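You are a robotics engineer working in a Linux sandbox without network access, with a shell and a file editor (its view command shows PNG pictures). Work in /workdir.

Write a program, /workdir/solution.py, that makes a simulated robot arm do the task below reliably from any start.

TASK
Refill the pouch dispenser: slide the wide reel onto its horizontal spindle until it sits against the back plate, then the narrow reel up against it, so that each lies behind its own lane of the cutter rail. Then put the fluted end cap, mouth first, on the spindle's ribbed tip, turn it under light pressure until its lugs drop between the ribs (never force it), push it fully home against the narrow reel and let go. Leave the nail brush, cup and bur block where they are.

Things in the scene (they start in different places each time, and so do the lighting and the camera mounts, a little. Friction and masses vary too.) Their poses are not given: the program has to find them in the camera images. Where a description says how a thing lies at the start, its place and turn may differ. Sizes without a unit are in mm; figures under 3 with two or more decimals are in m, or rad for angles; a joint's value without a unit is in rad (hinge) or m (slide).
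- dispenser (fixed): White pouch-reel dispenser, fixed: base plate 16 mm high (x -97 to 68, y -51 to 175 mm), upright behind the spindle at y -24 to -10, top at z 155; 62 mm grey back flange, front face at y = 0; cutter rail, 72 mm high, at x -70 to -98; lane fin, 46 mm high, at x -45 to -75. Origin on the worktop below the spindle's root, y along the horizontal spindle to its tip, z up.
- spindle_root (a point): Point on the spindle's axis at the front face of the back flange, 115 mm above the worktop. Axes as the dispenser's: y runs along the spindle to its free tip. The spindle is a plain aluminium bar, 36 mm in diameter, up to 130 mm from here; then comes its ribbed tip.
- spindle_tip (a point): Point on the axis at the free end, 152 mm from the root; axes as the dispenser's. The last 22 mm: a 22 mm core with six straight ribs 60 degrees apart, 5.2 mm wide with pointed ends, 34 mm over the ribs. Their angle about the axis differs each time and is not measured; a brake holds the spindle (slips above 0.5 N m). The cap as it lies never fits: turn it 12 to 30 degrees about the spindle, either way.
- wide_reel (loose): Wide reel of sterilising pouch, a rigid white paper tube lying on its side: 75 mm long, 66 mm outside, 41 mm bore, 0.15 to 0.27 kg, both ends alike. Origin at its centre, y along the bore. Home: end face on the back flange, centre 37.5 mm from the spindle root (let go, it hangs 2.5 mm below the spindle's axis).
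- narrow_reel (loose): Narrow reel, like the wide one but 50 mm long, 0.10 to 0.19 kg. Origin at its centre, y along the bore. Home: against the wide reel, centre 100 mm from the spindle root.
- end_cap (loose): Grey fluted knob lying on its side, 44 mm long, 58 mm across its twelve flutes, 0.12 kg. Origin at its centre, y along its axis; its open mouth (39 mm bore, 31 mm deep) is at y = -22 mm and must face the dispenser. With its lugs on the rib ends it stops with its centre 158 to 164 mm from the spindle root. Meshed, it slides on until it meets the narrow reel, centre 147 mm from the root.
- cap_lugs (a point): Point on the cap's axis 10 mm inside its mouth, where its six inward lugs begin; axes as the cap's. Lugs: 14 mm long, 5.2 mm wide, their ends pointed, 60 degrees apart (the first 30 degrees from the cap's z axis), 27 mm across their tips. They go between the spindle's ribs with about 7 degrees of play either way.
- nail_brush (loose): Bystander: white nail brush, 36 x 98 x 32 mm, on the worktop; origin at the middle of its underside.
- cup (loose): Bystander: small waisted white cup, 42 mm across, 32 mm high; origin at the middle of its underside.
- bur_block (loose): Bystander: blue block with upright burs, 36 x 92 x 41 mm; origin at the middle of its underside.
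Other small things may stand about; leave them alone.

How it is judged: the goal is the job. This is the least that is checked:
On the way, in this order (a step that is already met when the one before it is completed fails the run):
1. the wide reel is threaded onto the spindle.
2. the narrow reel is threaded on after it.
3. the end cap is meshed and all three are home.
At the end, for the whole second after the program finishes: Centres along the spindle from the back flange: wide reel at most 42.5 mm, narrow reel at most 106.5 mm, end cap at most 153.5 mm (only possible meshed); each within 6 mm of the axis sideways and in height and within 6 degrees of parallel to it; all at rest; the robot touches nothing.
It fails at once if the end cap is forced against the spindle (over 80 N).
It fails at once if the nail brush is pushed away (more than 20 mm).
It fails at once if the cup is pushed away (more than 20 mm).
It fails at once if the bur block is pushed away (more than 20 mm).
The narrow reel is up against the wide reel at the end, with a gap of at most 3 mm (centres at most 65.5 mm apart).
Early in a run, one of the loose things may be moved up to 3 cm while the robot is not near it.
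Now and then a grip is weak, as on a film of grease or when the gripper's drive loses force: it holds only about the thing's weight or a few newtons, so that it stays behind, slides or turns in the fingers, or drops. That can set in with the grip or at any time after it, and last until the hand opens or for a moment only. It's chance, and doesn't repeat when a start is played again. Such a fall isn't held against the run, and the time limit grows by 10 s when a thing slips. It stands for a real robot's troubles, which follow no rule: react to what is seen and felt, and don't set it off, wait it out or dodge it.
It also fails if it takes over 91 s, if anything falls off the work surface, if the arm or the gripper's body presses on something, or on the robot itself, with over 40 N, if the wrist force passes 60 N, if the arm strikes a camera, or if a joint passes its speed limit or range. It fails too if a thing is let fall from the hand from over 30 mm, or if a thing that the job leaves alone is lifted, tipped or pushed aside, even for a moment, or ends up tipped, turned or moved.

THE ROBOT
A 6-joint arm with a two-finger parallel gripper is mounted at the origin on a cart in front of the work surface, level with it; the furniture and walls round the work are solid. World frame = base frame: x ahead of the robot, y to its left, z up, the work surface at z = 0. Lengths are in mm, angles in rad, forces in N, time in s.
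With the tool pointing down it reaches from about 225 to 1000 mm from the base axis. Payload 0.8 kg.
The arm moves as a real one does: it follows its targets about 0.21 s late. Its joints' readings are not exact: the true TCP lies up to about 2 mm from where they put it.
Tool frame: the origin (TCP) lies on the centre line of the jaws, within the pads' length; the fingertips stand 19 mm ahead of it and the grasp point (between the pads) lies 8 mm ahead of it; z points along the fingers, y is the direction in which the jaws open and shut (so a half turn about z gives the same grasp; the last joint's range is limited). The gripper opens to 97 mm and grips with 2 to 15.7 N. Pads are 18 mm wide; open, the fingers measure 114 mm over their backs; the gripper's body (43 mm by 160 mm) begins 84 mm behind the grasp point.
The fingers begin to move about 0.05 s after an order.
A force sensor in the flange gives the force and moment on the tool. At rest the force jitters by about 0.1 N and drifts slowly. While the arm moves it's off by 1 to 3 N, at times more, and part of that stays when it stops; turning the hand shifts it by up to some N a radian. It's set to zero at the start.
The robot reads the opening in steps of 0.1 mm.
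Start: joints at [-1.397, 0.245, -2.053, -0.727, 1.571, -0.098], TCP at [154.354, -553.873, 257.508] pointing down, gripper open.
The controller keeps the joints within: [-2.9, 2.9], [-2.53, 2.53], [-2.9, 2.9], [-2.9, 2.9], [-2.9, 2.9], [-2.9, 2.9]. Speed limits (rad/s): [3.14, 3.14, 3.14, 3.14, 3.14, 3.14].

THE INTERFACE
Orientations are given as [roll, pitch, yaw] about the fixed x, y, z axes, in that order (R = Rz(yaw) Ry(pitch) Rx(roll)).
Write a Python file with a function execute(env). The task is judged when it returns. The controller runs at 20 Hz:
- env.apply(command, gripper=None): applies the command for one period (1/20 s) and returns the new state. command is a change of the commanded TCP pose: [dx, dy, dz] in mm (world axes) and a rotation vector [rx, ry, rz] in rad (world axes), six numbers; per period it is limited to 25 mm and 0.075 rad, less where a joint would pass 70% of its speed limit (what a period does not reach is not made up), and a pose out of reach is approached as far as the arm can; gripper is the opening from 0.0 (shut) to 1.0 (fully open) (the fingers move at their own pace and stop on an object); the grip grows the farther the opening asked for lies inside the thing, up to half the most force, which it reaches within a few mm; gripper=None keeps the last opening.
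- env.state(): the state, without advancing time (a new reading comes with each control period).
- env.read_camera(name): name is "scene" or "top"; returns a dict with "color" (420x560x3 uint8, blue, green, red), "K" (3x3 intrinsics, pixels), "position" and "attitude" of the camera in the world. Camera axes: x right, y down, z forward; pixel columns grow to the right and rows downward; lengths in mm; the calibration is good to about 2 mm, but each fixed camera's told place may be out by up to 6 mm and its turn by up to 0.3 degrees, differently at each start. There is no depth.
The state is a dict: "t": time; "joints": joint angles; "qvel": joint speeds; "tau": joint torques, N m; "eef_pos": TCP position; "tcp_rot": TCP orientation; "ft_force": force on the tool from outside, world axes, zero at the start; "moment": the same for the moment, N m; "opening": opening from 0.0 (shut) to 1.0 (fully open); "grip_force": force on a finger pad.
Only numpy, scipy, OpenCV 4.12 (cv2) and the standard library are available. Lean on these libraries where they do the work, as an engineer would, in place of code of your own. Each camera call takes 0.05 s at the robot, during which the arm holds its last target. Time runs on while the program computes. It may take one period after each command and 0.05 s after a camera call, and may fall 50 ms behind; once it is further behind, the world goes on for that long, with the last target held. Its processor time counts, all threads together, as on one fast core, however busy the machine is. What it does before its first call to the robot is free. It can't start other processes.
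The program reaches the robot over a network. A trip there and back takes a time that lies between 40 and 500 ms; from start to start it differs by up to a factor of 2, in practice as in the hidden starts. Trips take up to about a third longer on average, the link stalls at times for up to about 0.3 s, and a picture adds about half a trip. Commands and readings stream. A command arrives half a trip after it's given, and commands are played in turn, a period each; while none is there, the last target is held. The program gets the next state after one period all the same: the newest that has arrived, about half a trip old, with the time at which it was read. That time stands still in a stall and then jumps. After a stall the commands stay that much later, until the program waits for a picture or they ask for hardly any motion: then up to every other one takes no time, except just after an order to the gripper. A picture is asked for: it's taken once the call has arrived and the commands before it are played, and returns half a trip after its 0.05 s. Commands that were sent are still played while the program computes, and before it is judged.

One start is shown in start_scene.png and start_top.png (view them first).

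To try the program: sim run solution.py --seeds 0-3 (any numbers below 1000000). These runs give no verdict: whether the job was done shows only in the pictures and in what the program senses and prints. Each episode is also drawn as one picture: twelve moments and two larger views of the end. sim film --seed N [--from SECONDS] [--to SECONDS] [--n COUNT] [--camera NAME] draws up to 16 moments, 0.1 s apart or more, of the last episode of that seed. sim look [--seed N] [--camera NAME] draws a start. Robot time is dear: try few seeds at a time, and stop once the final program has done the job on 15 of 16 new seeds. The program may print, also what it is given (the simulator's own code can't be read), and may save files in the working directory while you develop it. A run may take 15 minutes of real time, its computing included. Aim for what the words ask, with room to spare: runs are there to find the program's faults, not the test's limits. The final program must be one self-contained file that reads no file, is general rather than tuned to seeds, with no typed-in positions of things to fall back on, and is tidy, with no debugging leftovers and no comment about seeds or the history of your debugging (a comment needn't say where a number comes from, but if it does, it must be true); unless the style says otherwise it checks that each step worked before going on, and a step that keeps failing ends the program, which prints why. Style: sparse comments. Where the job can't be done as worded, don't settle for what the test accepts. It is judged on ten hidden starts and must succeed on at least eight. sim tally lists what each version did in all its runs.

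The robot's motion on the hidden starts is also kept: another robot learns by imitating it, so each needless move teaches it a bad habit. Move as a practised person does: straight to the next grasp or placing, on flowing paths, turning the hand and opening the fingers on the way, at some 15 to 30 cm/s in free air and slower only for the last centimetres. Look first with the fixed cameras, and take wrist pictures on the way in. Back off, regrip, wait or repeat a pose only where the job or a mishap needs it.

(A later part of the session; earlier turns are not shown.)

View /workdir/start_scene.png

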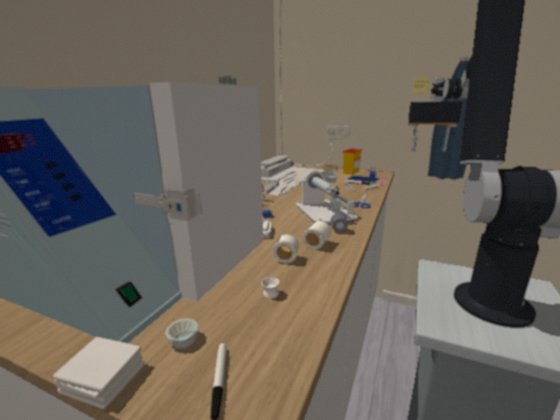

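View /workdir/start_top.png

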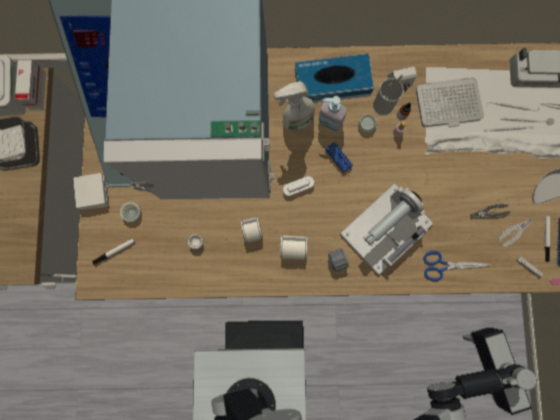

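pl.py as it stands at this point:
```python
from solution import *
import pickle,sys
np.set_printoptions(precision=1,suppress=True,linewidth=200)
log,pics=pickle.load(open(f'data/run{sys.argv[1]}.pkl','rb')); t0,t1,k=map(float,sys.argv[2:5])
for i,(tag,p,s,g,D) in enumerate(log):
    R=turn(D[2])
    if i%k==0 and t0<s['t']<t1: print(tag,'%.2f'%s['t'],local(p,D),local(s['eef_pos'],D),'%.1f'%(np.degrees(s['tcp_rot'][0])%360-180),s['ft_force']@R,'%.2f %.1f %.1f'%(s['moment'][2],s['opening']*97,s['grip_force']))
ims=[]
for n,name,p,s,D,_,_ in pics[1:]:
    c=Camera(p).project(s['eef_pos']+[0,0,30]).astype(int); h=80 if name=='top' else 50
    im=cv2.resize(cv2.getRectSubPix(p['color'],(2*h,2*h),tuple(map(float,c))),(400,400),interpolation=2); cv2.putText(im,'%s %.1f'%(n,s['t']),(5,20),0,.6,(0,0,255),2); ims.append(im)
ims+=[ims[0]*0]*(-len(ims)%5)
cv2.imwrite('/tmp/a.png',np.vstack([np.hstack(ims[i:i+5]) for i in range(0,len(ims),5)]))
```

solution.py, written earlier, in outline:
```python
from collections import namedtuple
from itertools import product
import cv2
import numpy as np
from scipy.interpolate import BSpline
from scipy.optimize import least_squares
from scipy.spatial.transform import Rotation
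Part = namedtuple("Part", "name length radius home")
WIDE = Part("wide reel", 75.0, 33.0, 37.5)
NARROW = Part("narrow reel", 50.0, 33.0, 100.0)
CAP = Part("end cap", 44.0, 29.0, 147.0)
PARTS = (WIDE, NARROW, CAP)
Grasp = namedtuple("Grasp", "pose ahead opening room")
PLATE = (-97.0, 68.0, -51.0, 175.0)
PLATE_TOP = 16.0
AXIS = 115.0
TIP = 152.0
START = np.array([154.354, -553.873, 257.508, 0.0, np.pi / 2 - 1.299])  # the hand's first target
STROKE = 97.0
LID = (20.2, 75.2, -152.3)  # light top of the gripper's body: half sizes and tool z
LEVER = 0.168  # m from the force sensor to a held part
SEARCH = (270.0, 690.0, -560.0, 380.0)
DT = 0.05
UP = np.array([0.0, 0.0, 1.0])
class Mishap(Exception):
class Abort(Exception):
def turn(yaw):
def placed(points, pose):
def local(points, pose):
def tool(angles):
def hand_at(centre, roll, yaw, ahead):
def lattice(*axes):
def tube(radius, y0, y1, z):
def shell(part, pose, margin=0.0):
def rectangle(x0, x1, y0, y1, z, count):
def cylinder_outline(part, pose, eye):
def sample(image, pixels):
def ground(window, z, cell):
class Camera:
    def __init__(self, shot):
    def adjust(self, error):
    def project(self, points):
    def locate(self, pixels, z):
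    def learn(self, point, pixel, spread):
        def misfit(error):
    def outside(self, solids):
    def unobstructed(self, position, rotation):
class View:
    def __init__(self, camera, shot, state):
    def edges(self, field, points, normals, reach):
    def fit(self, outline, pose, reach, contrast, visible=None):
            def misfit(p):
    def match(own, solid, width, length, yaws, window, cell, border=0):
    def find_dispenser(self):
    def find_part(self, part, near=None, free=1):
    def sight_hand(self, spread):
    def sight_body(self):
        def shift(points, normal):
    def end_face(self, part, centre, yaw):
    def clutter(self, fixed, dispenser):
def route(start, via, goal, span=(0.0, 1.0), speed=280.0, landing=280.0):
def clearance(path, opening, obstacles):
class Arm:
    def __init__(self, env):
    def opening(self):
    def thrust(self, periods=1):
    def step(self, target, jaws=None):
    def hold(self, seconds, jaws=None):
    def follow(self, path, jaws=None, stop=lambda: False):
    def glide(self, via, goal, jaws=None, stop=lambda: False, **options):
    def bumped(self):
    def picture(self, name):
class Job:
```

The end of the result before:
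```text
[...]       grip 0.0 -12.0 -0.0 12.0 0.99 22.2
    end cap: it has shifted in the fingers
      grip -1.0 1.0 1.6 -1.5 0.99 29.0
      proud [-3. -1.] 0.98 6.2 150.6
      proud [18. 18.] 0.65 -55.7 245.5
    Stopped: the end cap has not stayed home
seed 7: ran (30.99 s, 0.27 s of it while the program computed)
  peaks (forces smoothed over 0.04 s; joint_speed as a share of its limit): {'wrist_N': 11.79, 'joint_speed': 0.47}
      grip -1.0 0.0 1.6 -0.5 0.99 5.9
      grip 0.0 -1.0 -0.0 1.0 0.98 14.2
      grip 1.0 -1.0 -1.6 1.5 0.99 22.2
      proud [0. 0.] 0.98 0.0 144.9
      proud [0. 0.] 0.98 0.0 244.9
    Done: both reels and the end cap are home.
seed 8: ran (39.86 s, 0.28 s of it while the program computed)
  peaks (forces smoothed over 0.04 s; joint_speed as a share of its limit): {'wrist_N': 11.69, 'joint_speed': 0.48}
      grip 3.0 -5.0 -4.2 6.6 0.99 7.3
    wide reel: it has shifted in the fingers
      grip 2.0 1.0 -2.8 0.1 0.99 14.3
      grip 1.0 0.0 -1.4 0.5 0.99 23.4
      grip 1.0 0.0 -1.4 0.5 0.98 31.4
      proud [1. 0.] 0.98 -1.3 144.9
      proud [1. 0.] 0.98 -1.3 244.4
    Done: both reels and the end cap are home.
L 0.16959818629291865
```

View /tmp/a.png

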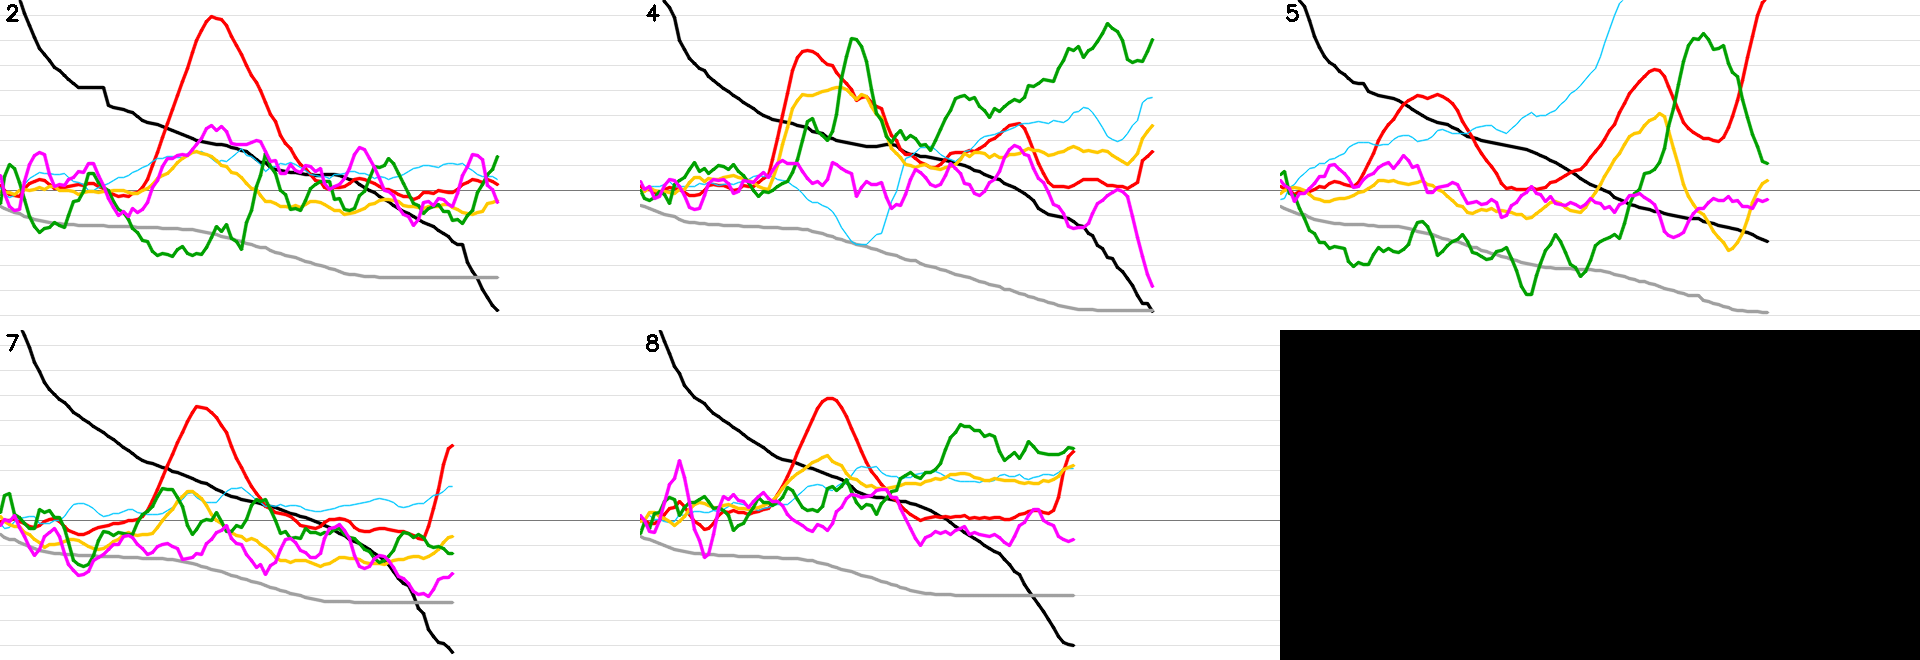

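```bash
cd /workdir; python3 pl.py 2 4.5 7.5 2; echo; python3 pl.py 5 29.5 36 3; echo; python3 pl.py 5 20 22 2;echo;  python3 pl.py 8 4.8 6.3 2; echo; python3 pl.py 14 4.3 7 2; echo;  python3 pl.py 14 21.5 27 3
```

View /tmp/a.png

```text
pick 4.57 [125.1 395.8  35. ] [127.5 394.3  43.8] 0.3 [ 0.5 -0.4  0.1] -0.01 92.0 0.0
pick 4.67 [125.1 395.8  35. ] [126.6 395.1  38.9] 0.2 [-0.2 -0.6  0.4] 0.02 92.0 0.0
pick 4.73 [125.1 395.8  35. ] [126.2 395.5  37.4] 0.1 [ 0.3 -0.9  0.7] 0.00 92.0 0.0
pick 4.73 [125.1 395.8  35. ] [126.2 395.5  37.4] 0.1 [ 0.3 -0.9  0.7] 0.00 92.0 0.0
pick 4.97 [125.1 395.8  35. ] [125.8 395.9  35.7] 0.1 [-0.1 -0.8  0.2] 0.00 77.1 0.0
carry 5.07 [125.1 395.8  36.1] [125.6 396.1  35.5] 0.1 [-0.4 -1.2  0.2] -0.00 66.2 7.8
carry 5.17 [125.1 395.8  44.7] [125.6 396.   35.5] 0.1 [-1.5  0.   3.5] 0.02 66.2 7.8
carry 5.27 [125.1 395.8  61.8] [125.6 396.1  35.3] 0.1 [-0.3 -0.9  0.8] -0.02 66.2 6.2
carry 5.37 [125.1 395.8  86.8] [125.5 396.1  35.2] 0.0 [ 0.1 -0.7  0.1] 0.00 66.2 5.8
carry 5.47 [124.8 395.4 113.6] [124.9 396.7  35.1] -0.2 [ 0.  -1.3 -1. ] 0.01 66.2 5.8
set_down 5.56 [124.8 395.4 110.3] [124.  397.5  40.3] -0.6 [-0.9  0.6 -1.7] 0.01 66.2 7.9
set_down 5.67 [124.8 395.4 100.8] [123.6 397.9  55.8] -0.7 [-0.2 -1.1 -3.4] -0.01 66.2 7.9
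set_down 5.77 [124.8 395.4  87.5] [122.4 399.   76.3] -0.9 [-0.6 -1.6 -0.8] 0.00 66.2 7.8
set_down 5.84 [124.8 395.4  75.2] [121.7 399.6  91. ] -0.7 [-0.9 -0.1 -0.4] -0.00 66.2 7.8
set_down 5.97 [124.8 395.4  66.3] [122.3 399.1 100.8] -0.4 [-0.6  0.  -0.9] 0.01 66.2 7.8
set_down 6.07 [124.8 395.4  59.9] [123.5 398.   99.2] -0.1 [-1.2  0.  -0.5] -0.01 66.2 7.9
set_down 6.15 [124.8 395.4  54.2] [124.7 396.9  92.4] 0.1 [-0.   0.3 -1.5] 0.01 66.2 7.9
set_down 6.24 [124.8 395.4  48.6] [125.5 396.2  82.6] 0.0 [-0.7 -1.  -1.9] 0.02 66.2 7.9
set_down 6.37 [124.8 395.4  43. ] [126.2 395.5  70.9] 0.1 [-0.2  0.6 -1.9] 0.03 66.2 7.8
set_down 6.47 [124.8 395.4  38.6] [126.7 395.1  63.6] 0.1 [-0.4  0.2 -1.5] 0.01 66.2 7.8
set_down 6.57 [124.8 395.4  35.9] [126.7 394.5  57.3] 0.2 [ 0.1 -0.6 -2. ] 0.00 66.2 7.9
set_down 6.66 [124.8 395.4  35. ] [126.5 394.2  51.7] 0.2 [-0.9 -1.1 -1.9] 0.00 66.2 7.8
set_down 6.75 [124.8 395.4  35. ] [125.7 394.7  46.2] 0.1 [ 0.8 -0.6 -1.6] 0.00 66.2 7.9
set_down 6.87 [124.8 395.4  35. ] [125.  395.1  40.5] 0.0 [-0.  -0.4 -0.9] -0.00 66.2 7.9
set_down 6.97 [124.8 395.4  35. ] [124.8 395.2  37.5] -0.0 [-2.4 -0.6  3.7] 0.04 66.2 7.9
set_down 7.06 [124.8 395.4  35. ] [124.8 395.1  37. ] 0.2 [-4.9  1.9 13.1] 0.02 66.2 7.8
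set_down 7.17 [124.8 395.4  35. ] [124.8 395.2  36.4] 0.2 [-0.1 -0.9  0. ] 0.02 67.3 0.0
set_down 7.27 [124.8 395.4  35. ] [124.5 395.6  35.4] 0.0 [-1.1 -0.2  0.6] 0.02 78.9 0.0
look_closely 7.37 [124.8 395.4  38.9] [124.3 395.7  35. ] -0.0 [-0.9  0.1  0.4] 0.01 89.9 0.0
look_closely 7.45 [124.9 395.7  50.5] [124.3 395.7  35. ] -0.0 [-0.7 -0.   0.2] 0.01 91.6 0.0

turn_on 29.53 [  0.3 174.  116.6] [ -2.  178.8 116.8] -2.9 [-0.2 -0.8 -1.8] 0.00 58.2 7.8
turn_on 29.68 [  0.3 171.  116.5] [ -0.9 176.5 116.6] -5.1 [-0.1 -0.  -1.1] 0.01 58.2 7.8
turn_on 29.84 [  0.4 168.  116.5] [ -0.  173.9 116.5] -7.4 [-0.8 -0.2 -0.6] 0.02 58.2 7.8
turn_on 29.99 [  0.5 165.7 116.5] [  0.3 171.1 116.5] -9.6 [ 0.7 -0.4 -0.4] -0.02 58.2 7.8
turn_on 30.14 [  0.5 164.9 116.5] [  0.5 168.3 116.4] -11.8 [ 0.4 -0.4 -1.5] -0.00 58.2 7.8
turn_on 30.29 [  0.5 164.1 116.5] [  0.7 166.2 116.5] -13.1 [ 1.   0.4 -1. ] -0.02 58.2 7.8
turn_on 30.43 [  0.5 163.2 116.5] [  0.6 165.3 116.5] -13.7 [ 1.2  0.2 -1.1] -0.04 58.2 7.8
turn_on 30.54 [  0.5 162.4 116.5] [  0.5 164.5 116.5] -14.0 [ 1.8  0.1 -1. ] -0.04 58.2 7.8
turn_on 30.74 [  0.5 161.7 116.5] [  0.5 163.7 116.3] -14.3 [ 1.7  1.5 -0.7] -0.08 58.2 7.8
turn_on 30.88 [  0.6 161.2 116.5] [  0.6 163.4 116.2] -14.5 [ 1.7  2.7 -0.1] -0.16 58.2 7.8
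turn_on 31.03 [  0.7 160.8 116.5] [  0.4 162.9 116.1] -15.1 [ 2.5  2.9 -0.3] -0.19 58.2 7.8
turn_on 31.19 [  0.7 160.7 116.4] [  0.5 162.2 116. ] -16.5 [ 1.7  3.7 -0.8] -0.22 58.2 7.9
turn_on 31.32 [  0.8 160.6 116.4] [  0.6 161.6 116.1] -17.9 [ 2.1  3.6 -0.2] -0.24 58.2 7.9
turn_on 31.48 [  0.8 160.6 116.4] [  0.6 161.2 116.1] -19.8 [ 2.4  3.8 -1.5] -0.29 58.2 7.9
turn_on 31.62 [  0.9 160.4 116.4] [  0.8 160.5 116.4] -21.4 [ 1.7  2.8 -2.1] -0.22 58.2 7.9
turn_on 31.77 [  0.9 160.1 116.3] [  0.8 160.1 116.6] -23.2 [ 1.9  1.5 -1.9] -0.19 58.2 7.8
turn_on 31.94 [  1.  159.6 116.3] [  0.8 159.8 116.7] -25.3 [ 2.6  0.8 -1.6] -0.13 58.2 7.9
turn_on 32.08 [  1.  158.9 116.3] [  0.8 159.5 116.7] -27.0 [ 1.7 -0.  -1.8] -0.08 58.2 7.9
turn_on 32.23 [  1.  158.1 116.3] [  0.9 159.3 116.6] -28.8 [ 3.3  0.4 -2. ] -0.08 58.2 7.9
turn_on 32.38 [  1.1 157.3 116.3] [  1.2 158.9 116.4] -30.3 [ 2.6 -0.5 -2.3] -0.06 58.2 7.9
turn_on 32.54 [  1.1 156.4 116.3] [  1.2 158.4 116.3] -31.1 [ 2.8  0.1 -1.2] -0.07 58.2 7.9
turn_on 32.69 [  1.1 155.6 116.3] [  1.3 157.7 116.3] -31.5 [ 3.2  0.5 -1.3] -0.11 58.2 7.8
turn_on 32.84 [  1.1 155.  116.2] [  1.3 156.9 116.3] -31.8 [ 4.3  0.8 -1.8] -0.14 58.2 7.8
turn_on 32.98 [  1.2 154.5 116.2] [  1.4 156.3 116.3] -32.0 [ 4.7  1.5 -0.8] -0.17 58.2 7.8
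turn_on 33.12 [  1.2 154.  116.2] [  1.5 155.8 116.3] -32.9 [ 6.1  1.9 -0.1] -0.26 58.2 7.8
turn_on 33.29 [  1.3 153.6 116.1] [  2.  155.  116.3] -34.7 [7.7 3.2 1.4] -0.37 58.2 7.8
turn_on 33.44 [  1.3 153.4 116.1] [  2.4 154.6 116.2] -36.4 [7.8 4.1 1.7] -0.47 58.2 7.8
turn_on 33.58 [  1.4 153.3 116. ] [  2.8 154.3 116.3] -38.0 [8.4 5.1 2.3] -0.58 58.2 7.8
turn_on 33.72 [  1.4 153.3 116. ] [  3.1 154.1 116.3] -39.6 [9.2 4.3 2.3] -0.56 58.2 7.9
turn_on 33.88 [  1.5 153.  115.9] [  2.9 153.8 116. ] -41.5 [ 8.2  2.4 -1. ] -0.42 58.4 7.9
turn_on 33.94 [  1.5 152.5 115.9] [  2.8 153.7 115.9] -42.3 [ 8.4  2.  -1.4] -0.34 58.4 7.9
turn_on 34.19 [  1.5 151.1 115.9] [  2.9 153.3 115.8] -45.3 [ 8.9  1.5 -2. ] -0.29 58.9 8.1
turn_on 34.33 [  1.5 149.3 115.9] [  2.8 153.  115.6] -47.0 [ 8.1  2.  -3.1] -0.33 59.1 8.1
turn_on 34.49 [  1.5 147.9 115.9] [  2.3 152.7 115.1] -48.3 [ 8.4  4.1 -2.5] -0.67 59.2 8.1
turn_on 34.64 [  1.6 147.6 115.8] [  2.  152.2 114.8] -48.7 [ 7.8  7.2 -0.7] -1.04 59.4 8.0
mount 35.08 [  1.6 147.7 115.8] [  1.3 150.5 114.2] -51.8 [ 6.   7.  -2.9] -1.00 59.6 8.2
finish 35.23 [  1.6 147.7 115.8] [  1.2 147.9 115.5] -52.5 [ 4.2 -0.8 -3.3] 0.01 63.8 0.3
finish 35.38 [  1.5 152.  116. ] [  1.6 147.  116.2] -52.6 [ 4.2 -0.  -4.2] -0.07 81.5 0.7
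finish 35.53 [  0.9 173.8 120.6] [  1.5 147.1 116.2] -52.6 [ 4.6  0.4 -2.4] -0.12 83.9 0.0
finish 35.68 [  0.4 199.  134.4] [  2.5 151.3 115.2] -52.6 [ 3.9 -0.9 -2.4] -0.04 84.0 0.0
finish 35.83 [  0.2 209.8 143.5] [  1.2 174.  120.2] -52.4 [ 4.7 -1.1 -2.4] -0.07 84.0 0.0
finish 35.96 [  0.1 219.8 153.4] [  1.4 191.4 129.6] -49.0 [ 4.1 -1.9 -2. ] -0.08 84.0 0.0

pick 20.07 [ 93.6 234.2  31. ] [ 89.1 235.3  50.9] -0.2 [-1.5  0.1  0.1] 0.02 84.0 0.0
pick 20.18 [ 93.6 234.2  31. ] [ 90.1 235.1  40.9] -0.1 [-0.6 -1.2  0.4] -0.01 84.0 0.0
pick 20.28 [ 93.6 234.2  31. ] [ 91.5 234.6  35.1] -0.1 [-1.1 -0.6 -0.5] -0.02 84.0 0.0
pick 20.38 [ 93.6 234.2  31. ] [ 92.5 234.4  32.8] -0.0 [-0.7 -0.6 -0. ] -0.02 84.0 0.0
pick 20.49 [ 93.6 234.2  31. ] [ 93.2 234.2  32. ] 0.0 [-0.4 -0.7  0.3] 0.00 82.3 0.0
pick 20.58 [ 93.6 234.2  31. ] [ 93.5 234.2  31.7] 0.0 [-0.3 -0.6  0.2] 0.00 71.4 0.0
carry 20.69 [ 93.6 234.2  32. ] [ 93.7 234.1  31.5] 0.0 [-1.4 -0.1  2.3] -0.01 58.2 7.8
carry 20.78 [ 93.6 234.2  40.3] [ 93.7 234.1  31.5] 0.0 [-1.9  0.7  3.7] -0.02 58.2 7.8
carry 20.88 [ 93.6 234.2  56.9] [ 93.7 234.1  31.4] 0.0 [-0.8 -1.3 -0.3] -0.01 58.2 7.3
carry 20.98 [ 93.6 234.2  81.1] [ 93.4 234.6  31.2] -0.1 [ 0.  -1.4  0.4] 0.00 58.2 7.1
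carry 21.07 [ 93.6 234.2 107.5] [ 92.8 235.5  35.7] -0.3 [-0.8 -1.3 -1.6] -0.03 58.2 7.0
carry 21.19 [ 80.1 231.3 127.8] [ 93.  235.2  52.9] -0.3 [-0.7 -1.5 -0.2] 0.01 58.2 7.8
carry 21.28 [ 54.6 225.8 130.6] [ 92.8 235.5  71.9] -0.4 [ 0.3 -0.8 -1.2] -0.02 58.2 7.8
carry 21.39 [ 29.3 219.  127.8] [ 91.8 235.   97.7] -0.2 [ 2.9 -0.2  0.6] -0.02 58.2 7.8
carry 21.49 [  9.1 206.6 123.5] [ 82.6 228.9 117.6] 0.2 [-0.2  0.3  0. ] 0.00 58.2 7.9
carry 21.59 [  1.1 192.9 119.4] [ 63.6 222.6 126.2] 0.3 [-0.8 -0.2 -0.1] -0.01 58.2 7.8
carry 21.67 [  0.  185.  117.3] [ 46.6 218.1 126.6] 0.1 [-0.8  0.5 -0.6] -0.01 58.2 7.9
carry 21.78 [  0. 184. 117.] [ 24.5 206.8 125.7] 0.1 [ 0.4 -0.9  1.2] 0.01 58.2 7.8
carry 21.89 [  0. 184. 117.] [ 11.3 198.7 122.2] 0.0 [-0.6  0.4 -0.7] 0.01 58.2 7.8
carry 21.98 [  0. 184. 117.] [  6.  191.9 119.6] -0.0 [-0.7 -1.  -1.7] 0.00 58.2 7.8

pick 4.82 [186.4 354.2  35. ] [188.9 351.6  48.8] 0.3 [ 1.3  1.7 -0.3] 0.01 92.0 0.0
pick 4.93 [186.4 354.2  35. ] [188.7 351.9  41.1] 0.3 [0.4 1.9 0.9] 0.01 92.0 0.0
pick 5.03 [186.4 354.2  35. ] [188.2 352.6  37.8] 0.2 [0.1 1.7 0.4] 0.03 92.0 0.0
pick 5.12 [186.4 354.2  35. ] [187.6 353.4  36.5] 0.1 [0.2 1.4 0.2] 0.02 92.0 0.0
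pick 5.23 [186.4 354.2  35. ] [187.2 353.8  35.9] 0.1 [0.3 1.1 0.3] 0.00 84.9 0.0
pick 5.33 [186.4 354.2  35. ] [187.  354.   35.6] 0.1 [0.3 0.9 0.1] 0.03 72.3 0.0
carry 5.43 [186.4 354.2  39.3] [186.8 354.3  35.4] 0.1 [-0.6  2.3  2.6] 0.03 66.2 7.8
carry 5.52 [186.4 354.2  52. ] [186.9 354.3  35.4] 0.1 [-0.4  2.1  2.7] 0.01 66.2 7.8
carry 5.63 [186.4 354.2  73.3] [186.8 354.3  35.4] 0.0 [0.5 0.6 1.2] 0.02 66.2 7.8
carry 5.72 [186.4 354.2  99.7] [185.7 355.7  36.2] -0.5 [ 0.3  1.1 -2.7] 0.01 66.2 7.9
carry 5.82 [178.3 348.8 122.1] [185.2 356.3  46.1] -0.7 [ 1.1  1.4 -2.6] 0.01 66.2 7.9
carry 5.93 [156.8 334.5 128.6] [184.7 356.9  67. ] -0.8 [ 0.5  0.7 -2. ] -0.00 66.2 7.9
carry 6.02 [134.7 319.6 130.6] [183.4 358.1  85.2] -0.9 [ 1.4  1.2 -2.1] -0.00 66.2 7.9
carry 6.11 [112.5 304.8 130.7] [177.  354.3 103.7] -0.7 [ 0.1  1.4 -0.9] 0.01 66.2 7.8
carry 6.21 [ 90.3 289.9 129.8] [163.2 343.5 116.8] -0.5 [ 0.3  2.5 -0.7] -0.00 66.2 7.8

pick 4.38 [119.  345.1  35. ] [120.5 343.3  44.9] 0.3 [ 0.8  1.  -1.1] 0.04 92.0 0.0
pick 4.49 [119.  345.1  35. ] [120.1 344.3  39.1] 0.1 [0.1 0.6 0.9] 0.01 92.0 0.0
pick 4.58 [119.  345.1  35. ] [119.9 344.7  37.2] 0.1 [0.6 0.3 0.1] -0.00 92.0 0.0
pick 4.67 [119.  345.1  35. ] [119.8 344.9  36.2] 0.1 [ 0.2  0.3 -0.1] 0.01 90.2 0.0
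pick 4.78 [119.  345.1  35. ] [119.7 345.1  35.8] 0.1 [0.3 0.3 0. ] 0.00 77.1 0.0
carry 4.88 [119.  345.1  39.2] [119.4 345.3  35.5] 0.0 [-0.5 -0.6  0.6] 0.01 66.2 7.8
carry 4.97 [119.  345.1  52. ] [119.4 345.2  35.5] 0.0 [-1.5  1.6  3.9] -0.01 66.2 7.8
carry 5.09 [119.  345.1  73.1] [119.5 345.3  35.4] 0.0 [ 0.3  0.5 -0.3] -0.02 66.2 7.8
carry 5.18 [119.  345.1  99.5] [119.  346.6  35.5] -0.3 [ 0.4  0.1 -2.2] 0.01 66.2 7.9
carry 5.28 [112.9 339.2 122.9] [118.9 347.   43.2] -0.5 [ 0.5  0.  -2.4] 0.02 66.2 7.8
carry 5.38 [ 94.5 321.4 129.7] [118.7 347.3  58.9] -0.6 [ 1.  -0.4  0.1] -0.00 64.7 7.1
carry 5.48 [ 75.4 302.8 130.8] [117.7 349.5  79.5] -0.8 [-0.8  1.3 -3.3] -0.00 62.7 6.8
carry 5.57 [ 56.3 284.2 129.7] [114.4 347.8  97.4] -0.8 [ 1.8 -0.5 -2. ] -0.01 62.7 6.8
carry 5.68 [ 37.8 265.  127.8] [102.5 334.5 115.3] -0.5 [-0.4  0.3 -1.8] -0.01 62.7 6.8
carry 5.78 [ 20.7 244.6 125.4] [ 88.4 320.4 121.4] -0.4 [-0.   1.  -1.5] 0.03 62.7 6.8
carry 5.88 [  7.4 224.1 122.3] [ 70.9 301.4 125.1] -0.0 [ 1.7  1.8 -2.5] 0.03 61.9 7.0
recover 5.98 [  3.5 215.6 120.7] [ 53.9 282.1 127.4] 0.3 [5.8 4.5 9. ] 0.10 60.1 9.4
recover 6.08 [  3.5 215.6 120.7] [ 39.2 258.7 129.6] 0.7 [4.3 1.3 6.9] 0.01 64.2 8.3
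search 6.18 [  3.5 215.6 121.7] [ 22.1 241.5 125.2] 0.1 [ 1.8 -0.3 -1.3] -0.00 68.4 0.0
search 6.29 [  3.4 215.2 129.7] [ 11.9 229.2 121.5] 0.1 [-0.1  0.3 -1.1] -0.00 82.0 0.0
search 6.38 [  2.6 212.1 145.5] [  8.3 224.5 120.5] 0.1 [-0.2  0.3 -0.9] 0.00 93.2 0.0
search 6.48 [  0.  201.6 166.4] [  5.9 220.6 121.1] 0.0 [0.8 0.4 0.4] 0.01 96.6 0.0
search 6.58 [ -4.5 183.3 184.2] [  4.7 219.4 122.4] -0.0 [ 0.6 -0.2 -0.8] 0.01 97.0 0.0
search 6.68 [-10.  161.1 196.5] [  3.5 216.  133.5] -0.0 [ 1.2  0.6 -0.6] -0.00 97.0 0.0
search 6.79 [-16.  137.1 204.6] [  1.5 206.9 151.4] -0.0 [ 0.5  0.5 -2.9] -0.01 97.0 0.0
search 6.88 [-22.1 112.4 209.9] [ -1.1 194.9 166.1] 0.0 [-0.1  0.9 -1.1] 0.02 97.0 0.0
search 6.97 [-28.3  87.3 213. ] [ -5.  177.9 180. ] 0.0 [ 1.   1.6 -0.1] 0.01 97.0 0.0

search 21.60 [-31.6 188.3 196.9] [-28.8 240.  166. ] -0.2 [ 1.3  1.5 -0.6] 0.01 97.0 0.0
search 21.75 [-32.7 167.5 202.8] [-29.9 219.9 181.2] -0.2 [1.9 1.5 0.2] 0.01 97.0 0.0
search 21.89 [-33.9 146.4 207.1] [-31.  200.9 193.6] 0.1 [ 0.5  0.  -0.6] 0.01 97.0 0.0
search 22.05 [-35.2 125.1 210.3] [-32.3 179.1 202.7] 0.2 [-0.3  0.7 -0.8] 0.00 97.0 0.0
search 22.21 [-36.4 103.7 212.5] [-33.5 157.1 208.1] 0.2 [ 0.8  2.6 -0.1] 0.02 97.0 0.0
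search 22.34 [-37.6  82.2 214. ] [-34.6 138.9 211.5] 0.2 [-0.8  0.2  1.3] 0.03 97.0 0.0
search 22.51 [-38.8  60.8 214.8] [-35.8 116.6 214.5] 0.1 [-1.3 -0.1 -0.1] 0.01 97.0 0.0
search 22.66 [-39.7  45.2 215. ] [-37.   95.4 216.5] 0.1 [ 1.1 -0.1 -0.5] 0.01 97.0 0.0
search 22.81 [-40.  40. 215.] [-38.2  74.2 217.7] 0.1 [ 0.1 -0.4 -0.8] 0.03 97.0 0.0
search 22.93 [-40.  40. 215.] [-39.1  59.1 218.2] 0.0 [ 0.3 -0.6 -0.8] 0.01 97.0 0.0
search 23.44 [-40.  40. 215.] [-40.   41.2 215.8] 0.0 [ 0.   0.6 -0.3] -0.00 97.0 0.0
search 23.92 [-40.  40. 215.] [-40.   40.1 215. ] 0.0 [ 0.2  0.1 -0.2] 0.01 97.0 0.0
search 24.07 [-40.  40. 215.] [-40.  40. 215.] 0.0 [0.2 0.3 0.2] -0.00 97.0 0.0
search 24.53 [-40.  40. 215.] [-40.  40. 215.] 0.0 [ 0.2 -0.  -0.3] 0.01 97.0 0.0
search 24.96 [-40.  40. 215.] [-40.  40. 215.] 0.0 [ 0.1  0.1 -0.1] 0.01 97.0 0.0
search 25.38 [-40.  40. 215.] [-40.  40. 215.] 0.0 [ 0.2  0.1 -0.2] -0.02 97.0 0.0
search 25.59 [-40.  40. 215.] [-40.  40. 215.] 0.0 [ 0.2 -0.1 -0.5] 0.01 97.0 0.0
search 26.07 [-40.  40. 215.] [-40.  40. 215.] 0.0 [ 0.3  0.1 -0. ] -0.00 97.0 0.0
search 26.54 [-40.  40. 215.] [-40.  40. 215.] 0.0 [ 0.3  0.1 -0.1] 0.00 97.0 0.0
```

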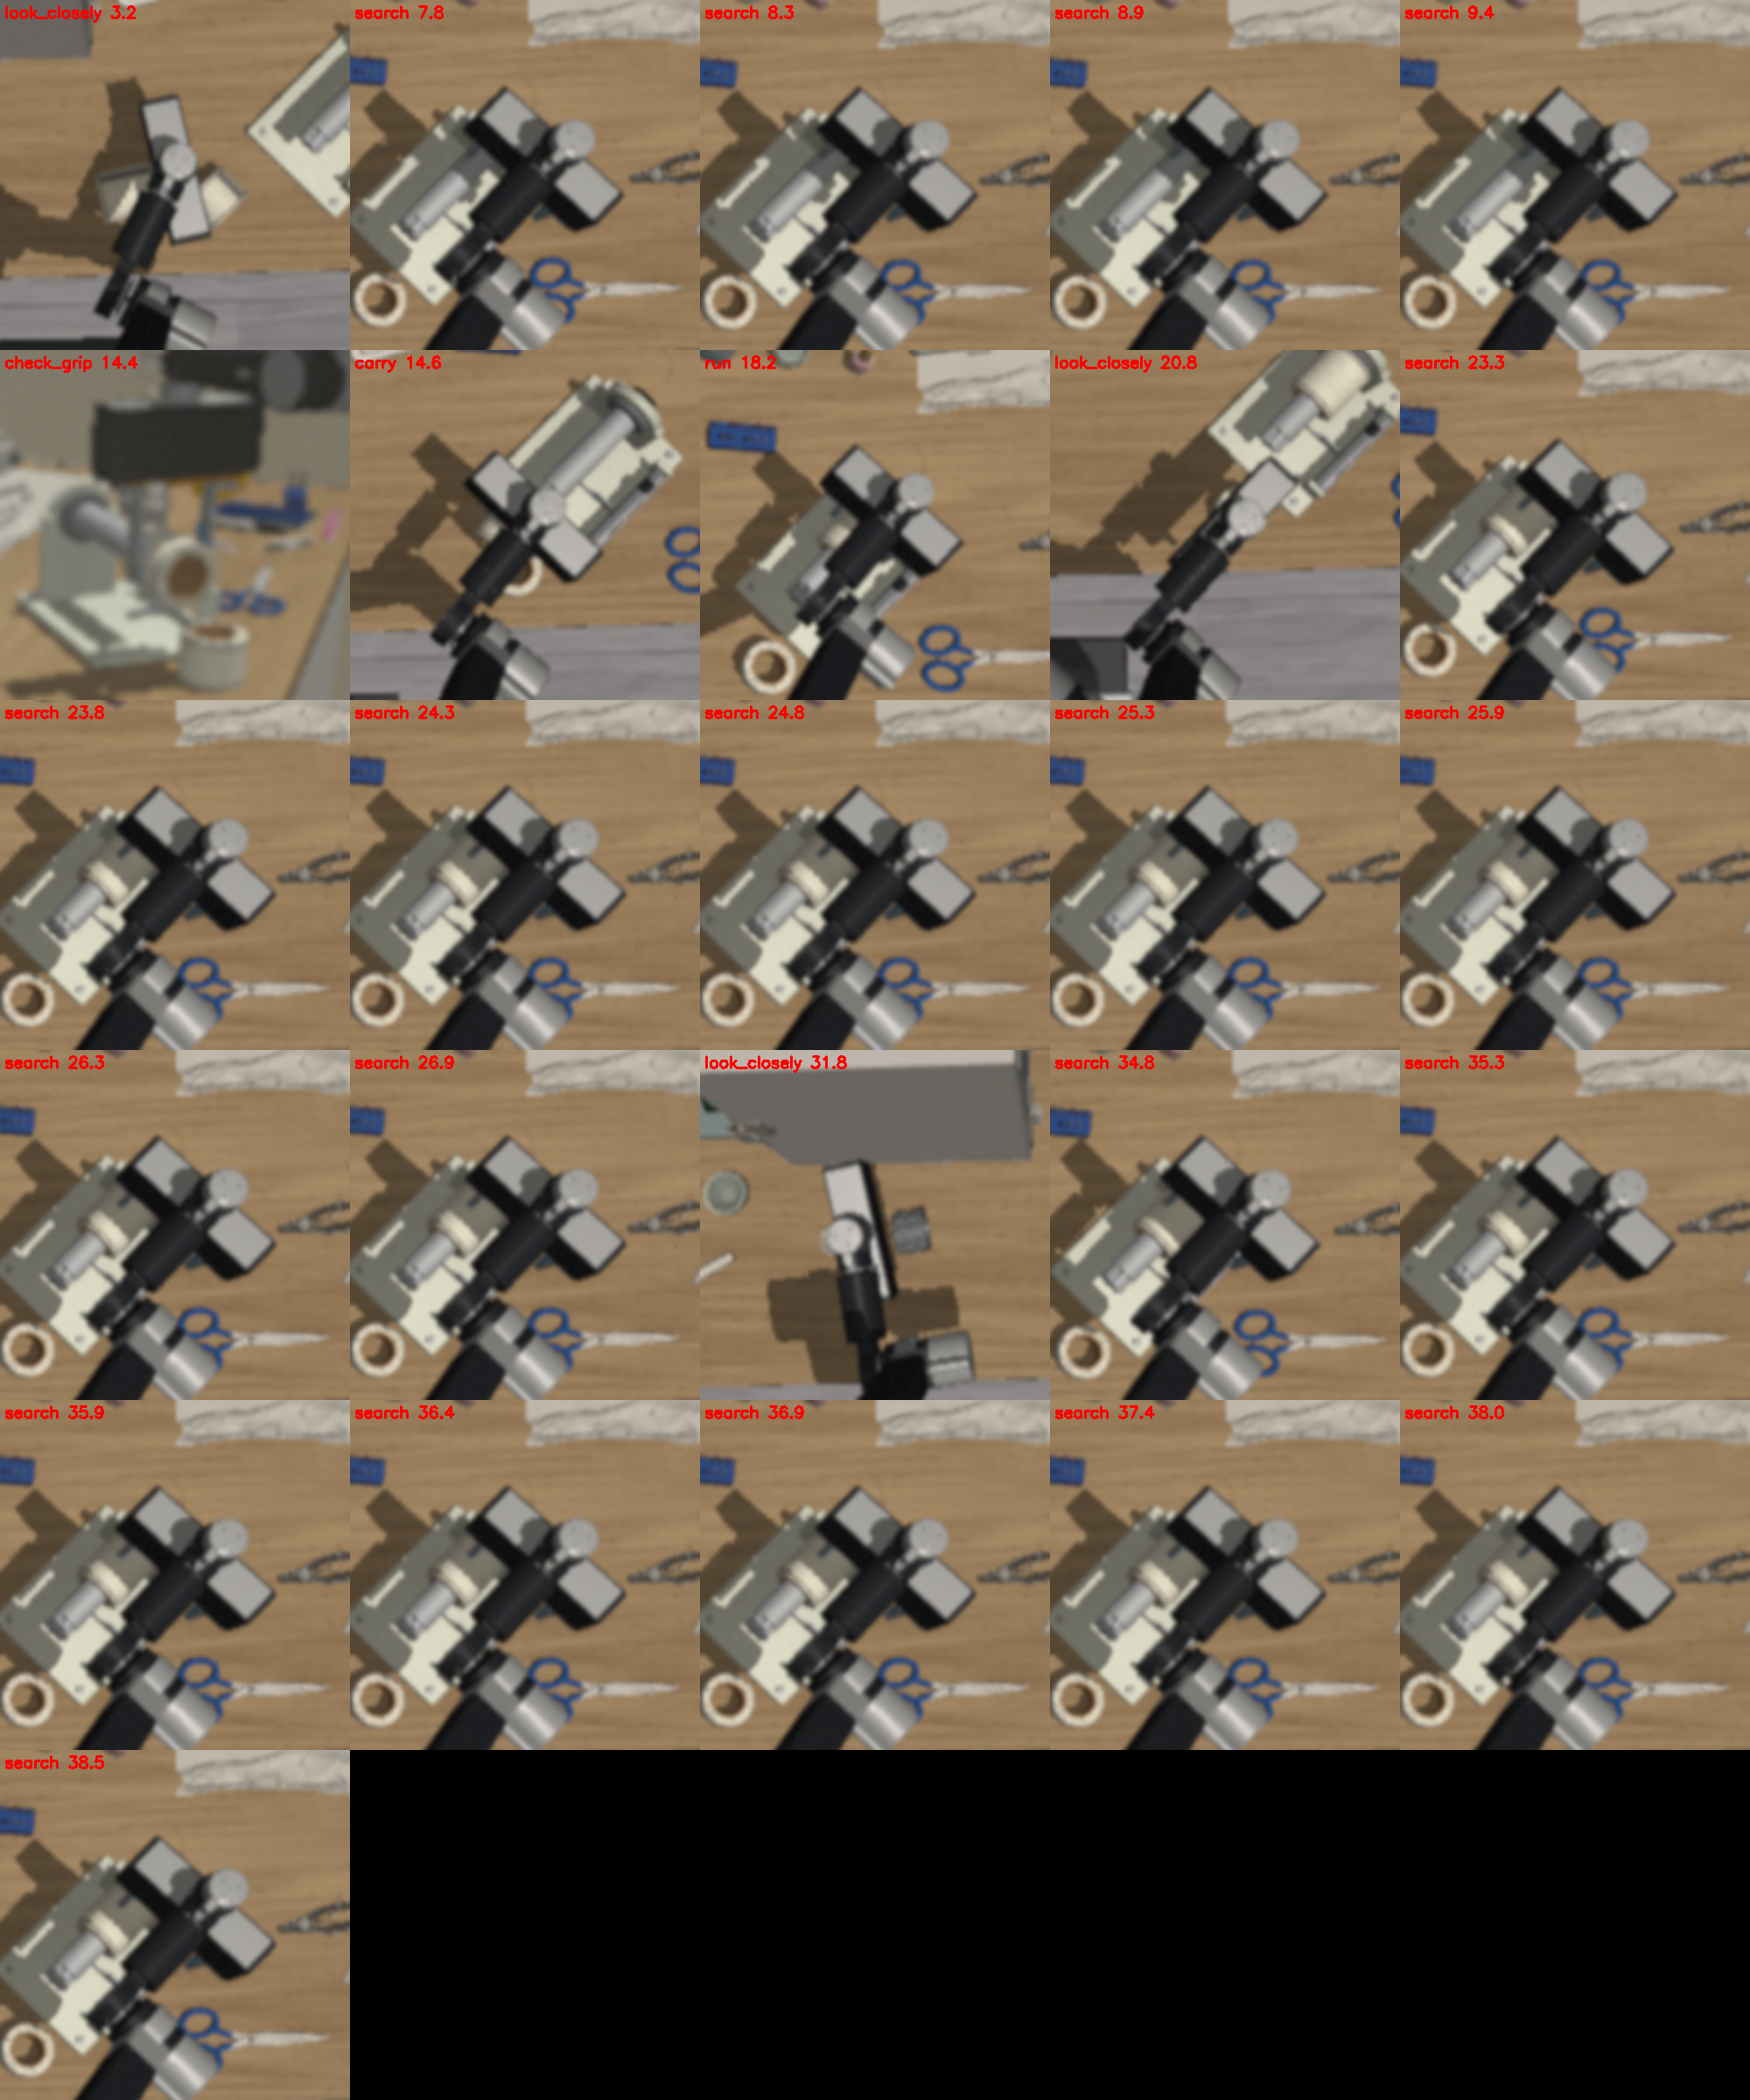

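```bash
cd /workdir; cat > ts.py <<'E'
from solution import *
import pickle
np.set_printoptions(precision=1,suppress=True,linewidth=200)
log,pics=pickle.load(open('data/run14.pkl','rb'))
class E:
    def state(s): return pics[0][3]
    def read_camera(s,n): return pics[0][2]
j=Job(E()); ims=[]
for n,name,sh,s,D,si,k in pics:
    if n=='search' and (26<s['t']<27 or 9<s['t']<10 or s['t']>38):
        v=View(j.top,sh,s); print(s['t'])
        for p in PARTS: v.find_part(p,free=j.bare)
        ims.append(cv2.resize((sh['color']*(.6+.4*(j.bare&j.top.unobstructed(*v.hand)))[...,None]).astype('u1')[170:310,130:450],None,fx=4,fy=4,interpolation=2))
cv2.imwrite('/tmp/a.png',np.vstack(ims[::2]+ims[-1:]))
for n,p,s,g,D in log[::3]:
    if 26.5<s['t']<34: print(n,'%.1f'%s['t'],s['eef_pos'],s['ft_force'],'%.1f %.1f'%(s['opening']*97,s['grip_force']))
E
python3 ts.py
```

View /tmp/a.png

```text
  find wide reel [ 405.3 -104.3    0.2] 0.9
  find narrow reel [ 395.5 -219.5   -0.8] 0.93
  find end cap [508.5  96.6   0.1] 0.88
9.4
  find wide reel [ 632.2 -152.3    0.3] 0.92
  find narrow reel [490.5  98.5   0.1] 0.57
  find end cap [493.8 101.5   0.1] 0.86
26.3333
  find wide reel [492.1  84.5   0.2] 0.37
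  find narrow reel [491.7  99.1  -0.1] 0.45
  find end cap [493.8 101.4   0.1] 0.87
26.9083
  find wide reel [492.5  84.6   0.2] 0.37
  find narrow reel [490.9  99.2  -0.1] 0.45
  find end cap [493.8 101.3   0.1] 0.86
38.475
  find wide reel [492.1  84.5   0.2] 0.36
  find narrow reel [490.6  98.4   0.1] 0.55
  find end cap [493.8 101.3   0.1] 0.86
search 26.5 [ 498.5 -444.   215. ] [ 0.1  0.3 -0.1] 97.0 0.0
pick 27.0 [ 498.5 -444.   215. ] [ 0.1  0.2 -0.2] 97.0 0.0
pick 27.2 [ 498.5 -444.   215. ] [-0.1  0.1 -0.3] 97.0 0.0
pick 27.3 [ 498.5 -444.   215. ] [ 0.6  0.3 -0.1] 97.0 0.0
pick 27.5 [ 498.  -436.5  210.7] [ 0.9 -1.2 -0.8] 97.0 0.0
pick 27.6 [ 497.8 -407.2  204.1] [ 0.9 -0.   0.1] 97.0 0.0
pick 27.8 [ 498.2 -379.4  199.1] [-0.8  0.8  1.9] 97.0 0.0
pick 27.9 [ 498.6 -331.5  190. ] [-0.9  0.6 -1.3] 97.0 0.0
pick 28.1 [ 498.9 -291.3  182.2] [ 0.8 -0.4 -0.9] 97.0 0.0
pick 28.2 [ 499.  -251.   174.4] [-0.2  1.1 -0.5] 97.0 0.0
pick 28.4 [ 499.2 -215.1  167.2] [-0.1 -0.3 -0.1] 97.0 0.0
pick 28.5 [ 499.7 -170.4  161.2] [ 0.5  0.2 -0.9] 92.9 0.0
pick 28.7 [ 500.5 -132.1  155.5] [-1.3  0.5 -0.2] 92.0 0.0
pick 28.8 [500.4 -91.4 146.8] [-0.6  0.  -0.8] 92.0 0.0
pick 28.8 [500.4 -89.2 146.3] [ 0.4 -0.1 -0. ] 92.0 0.0
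pick 29.1 [499.8 -17.5 130.3] [ 0.   0.6 -0.4] 92.0 0.0
pick 29.3 [499.1  -1.6 126.7] [ 1.1 -1.  -0.8] 92.0 0.0
pick 29.4 [499.1  18.1 121.8] [ 0.6 -0.  -0.4] 92.0 0.0
pick 29.6 [496.7  61.  108.1] [ 0.8 -0.2  0.5] 92.0 0.0
pick 29.7 [494.4  81.2  87. ] [-0.2  1.6  0.3] 92.0 0.0
pick 29.9 [493.5  86.8  64.7] [ 0.3 -0.6 -0.2] 92.0 0.0
pick 30.0 [493.3  88.   48.4] [ 0.3  0.1 -0.6] 92.0 0.0
pick 30.2 [494.9  88.6  40.6] [-0.4 -0.2 -0.3] 92.0 0.0
carry 30.3 [496.2  89.1  38.9] [-0.4  0.8 -0.2] 74.7 0.0
carry 30.5 [496.5  89.2  38.5] [-2.  -0.3  1.8] 59.9 7.8
recover 30.6 [496.5  89.2  38.5] [-2.7 -0.6  3.2] 59.9 7.8
look_closely 30.8 [496.1  89.3  42.2] [ 0.6 -0.5 -1.6] 63.9 0.0
look_closely 30.9 [498.4  89.4  52.2] [0.5 0.4 0.2] 83.2 0.0
look_closely 31.1 [498.8  89.4  56.3] [-0.4 -0.2 -0.6] 96.2 0.0
look_closely 31.2 [498.2  90.   67.5] [-0.4  0.6 -1.1] 97.0 0.0
look_closely 31.4 [497.4  95.1  89.1] [0.2 0.1 0.4] 92.8 0.0
search 31.8 [487.2 132.  106.6] [ 0.4  0.6 -0.4] 92.0 0.0
search 31.9 [486.9 132.7 106.8] [-0.   0.3 -0.4] 92.0 0.0
search 32.1 [486.6 133.  108.2] [-0.4 -0.2 -0.9] 96.8 0.0
search 32.3 [486.1 133.  111.6] [ 0.3  0.2 -1.5] 97.0 0.0
search 32.4 [486.3 130.4 122.3] [-0.2  1.6 -0.8] 97.0 0.0
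search 32.6 [488.8 107.  147.7] [-0.4  2.5 -0.1] 97.0 0.0
search 32.7 [491.2  71.8 167.2] [-1.   3.1 -1.3] 97.0 0.0
search 32.9 [491.2  38.1 178. ] [ 0.6  0.8 -0.5] 97.0 0.0
search 33.0 [490.6   3.3 185.4] [ 0.7  0.  -2.5] 97.0 0.0
search 33.2 [491.8 -45.6 194. ] [ 1.4  0.7 -0.8] 97.0 0.0
search 33.3 [492.7 -77.  198.3] [-0.5 -0.1 -0.3] 97.0 0.0
search 33.5 [ 493.9 -126.6  204.4] [ 0.1  1.1 -0.4] 97.0 0.0
search 33.6 [ 495.3 -167.1  211.6] [0.3 0.7 0.5] 97.0 0.0
search 33.8 [ 496.3 -203.   214.6] [ 0.3 -1.6 -0.9] 97.0 0.0
search 33.9 [ 497.4 -248.3  217.1] [ 1.   0.1 -1.1] 97.0 0.0
```

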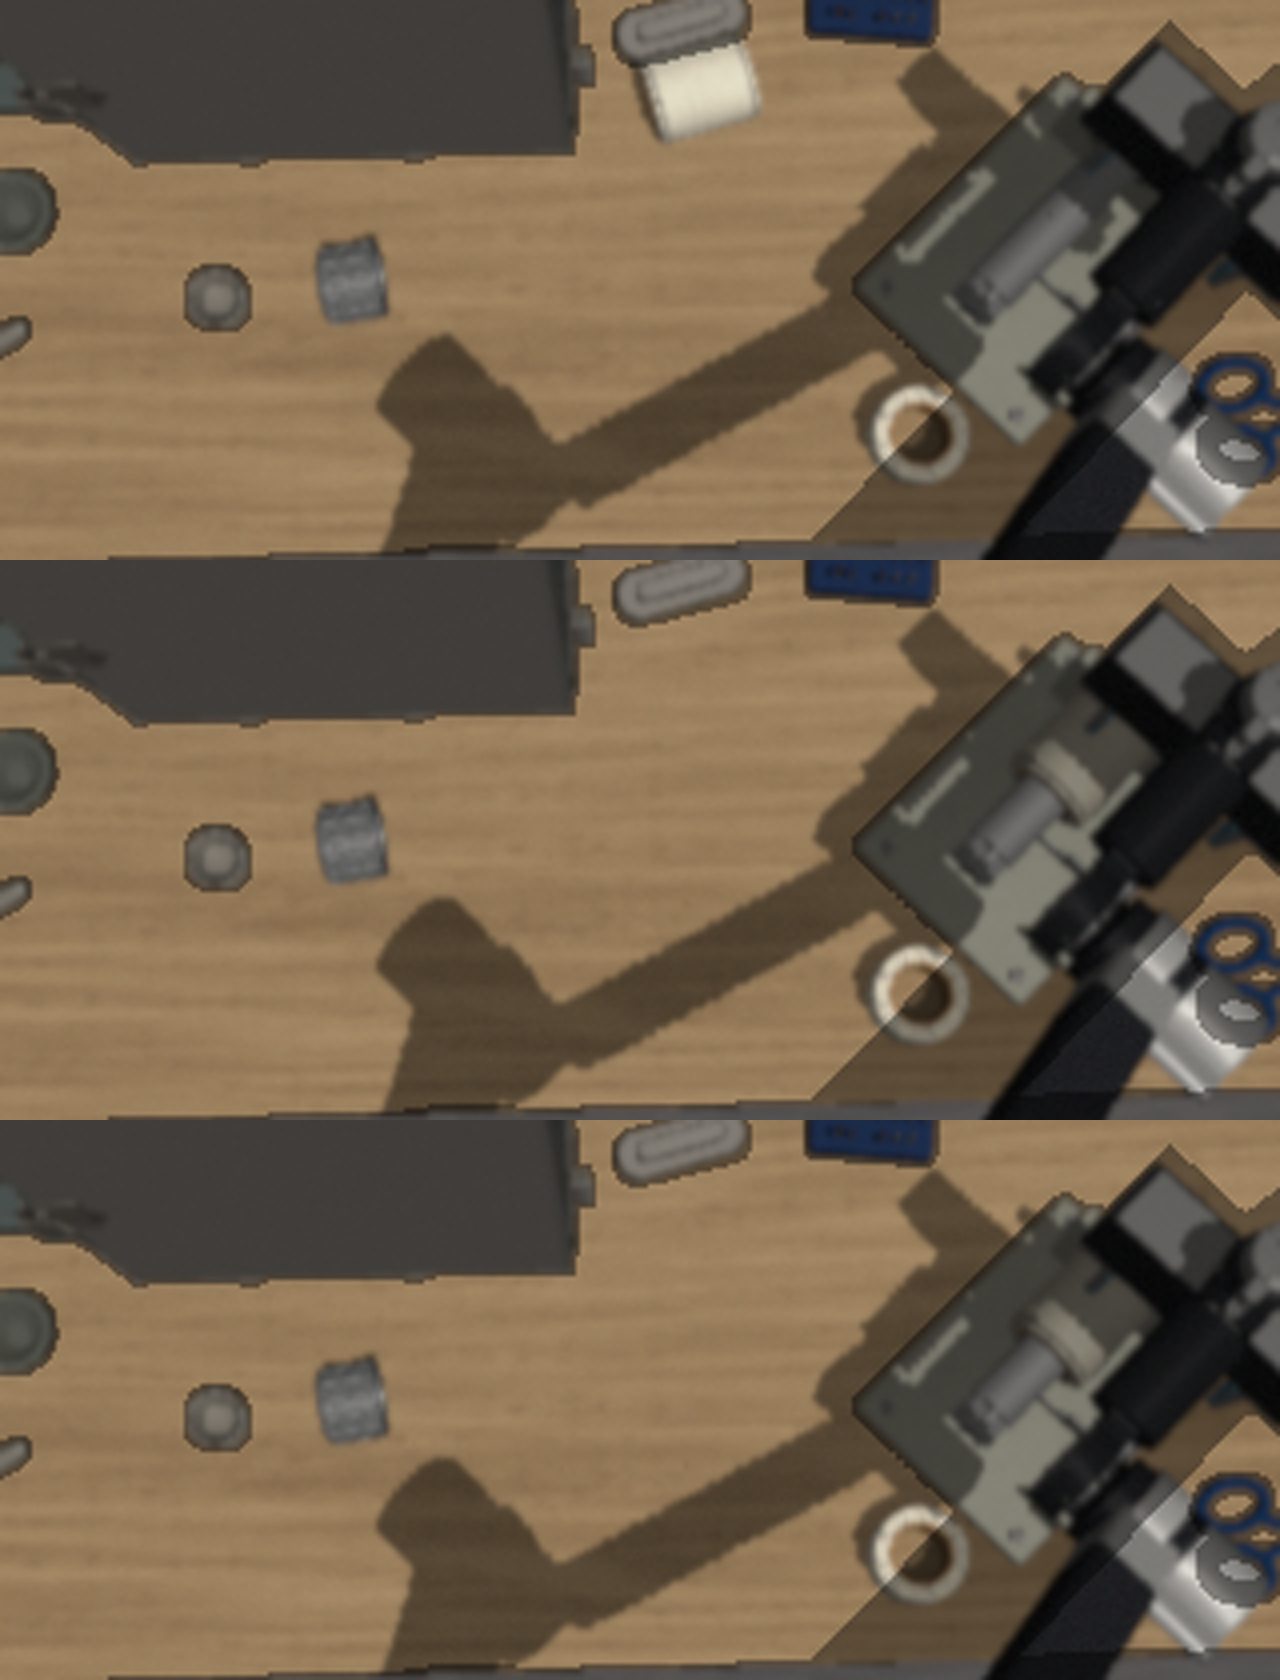

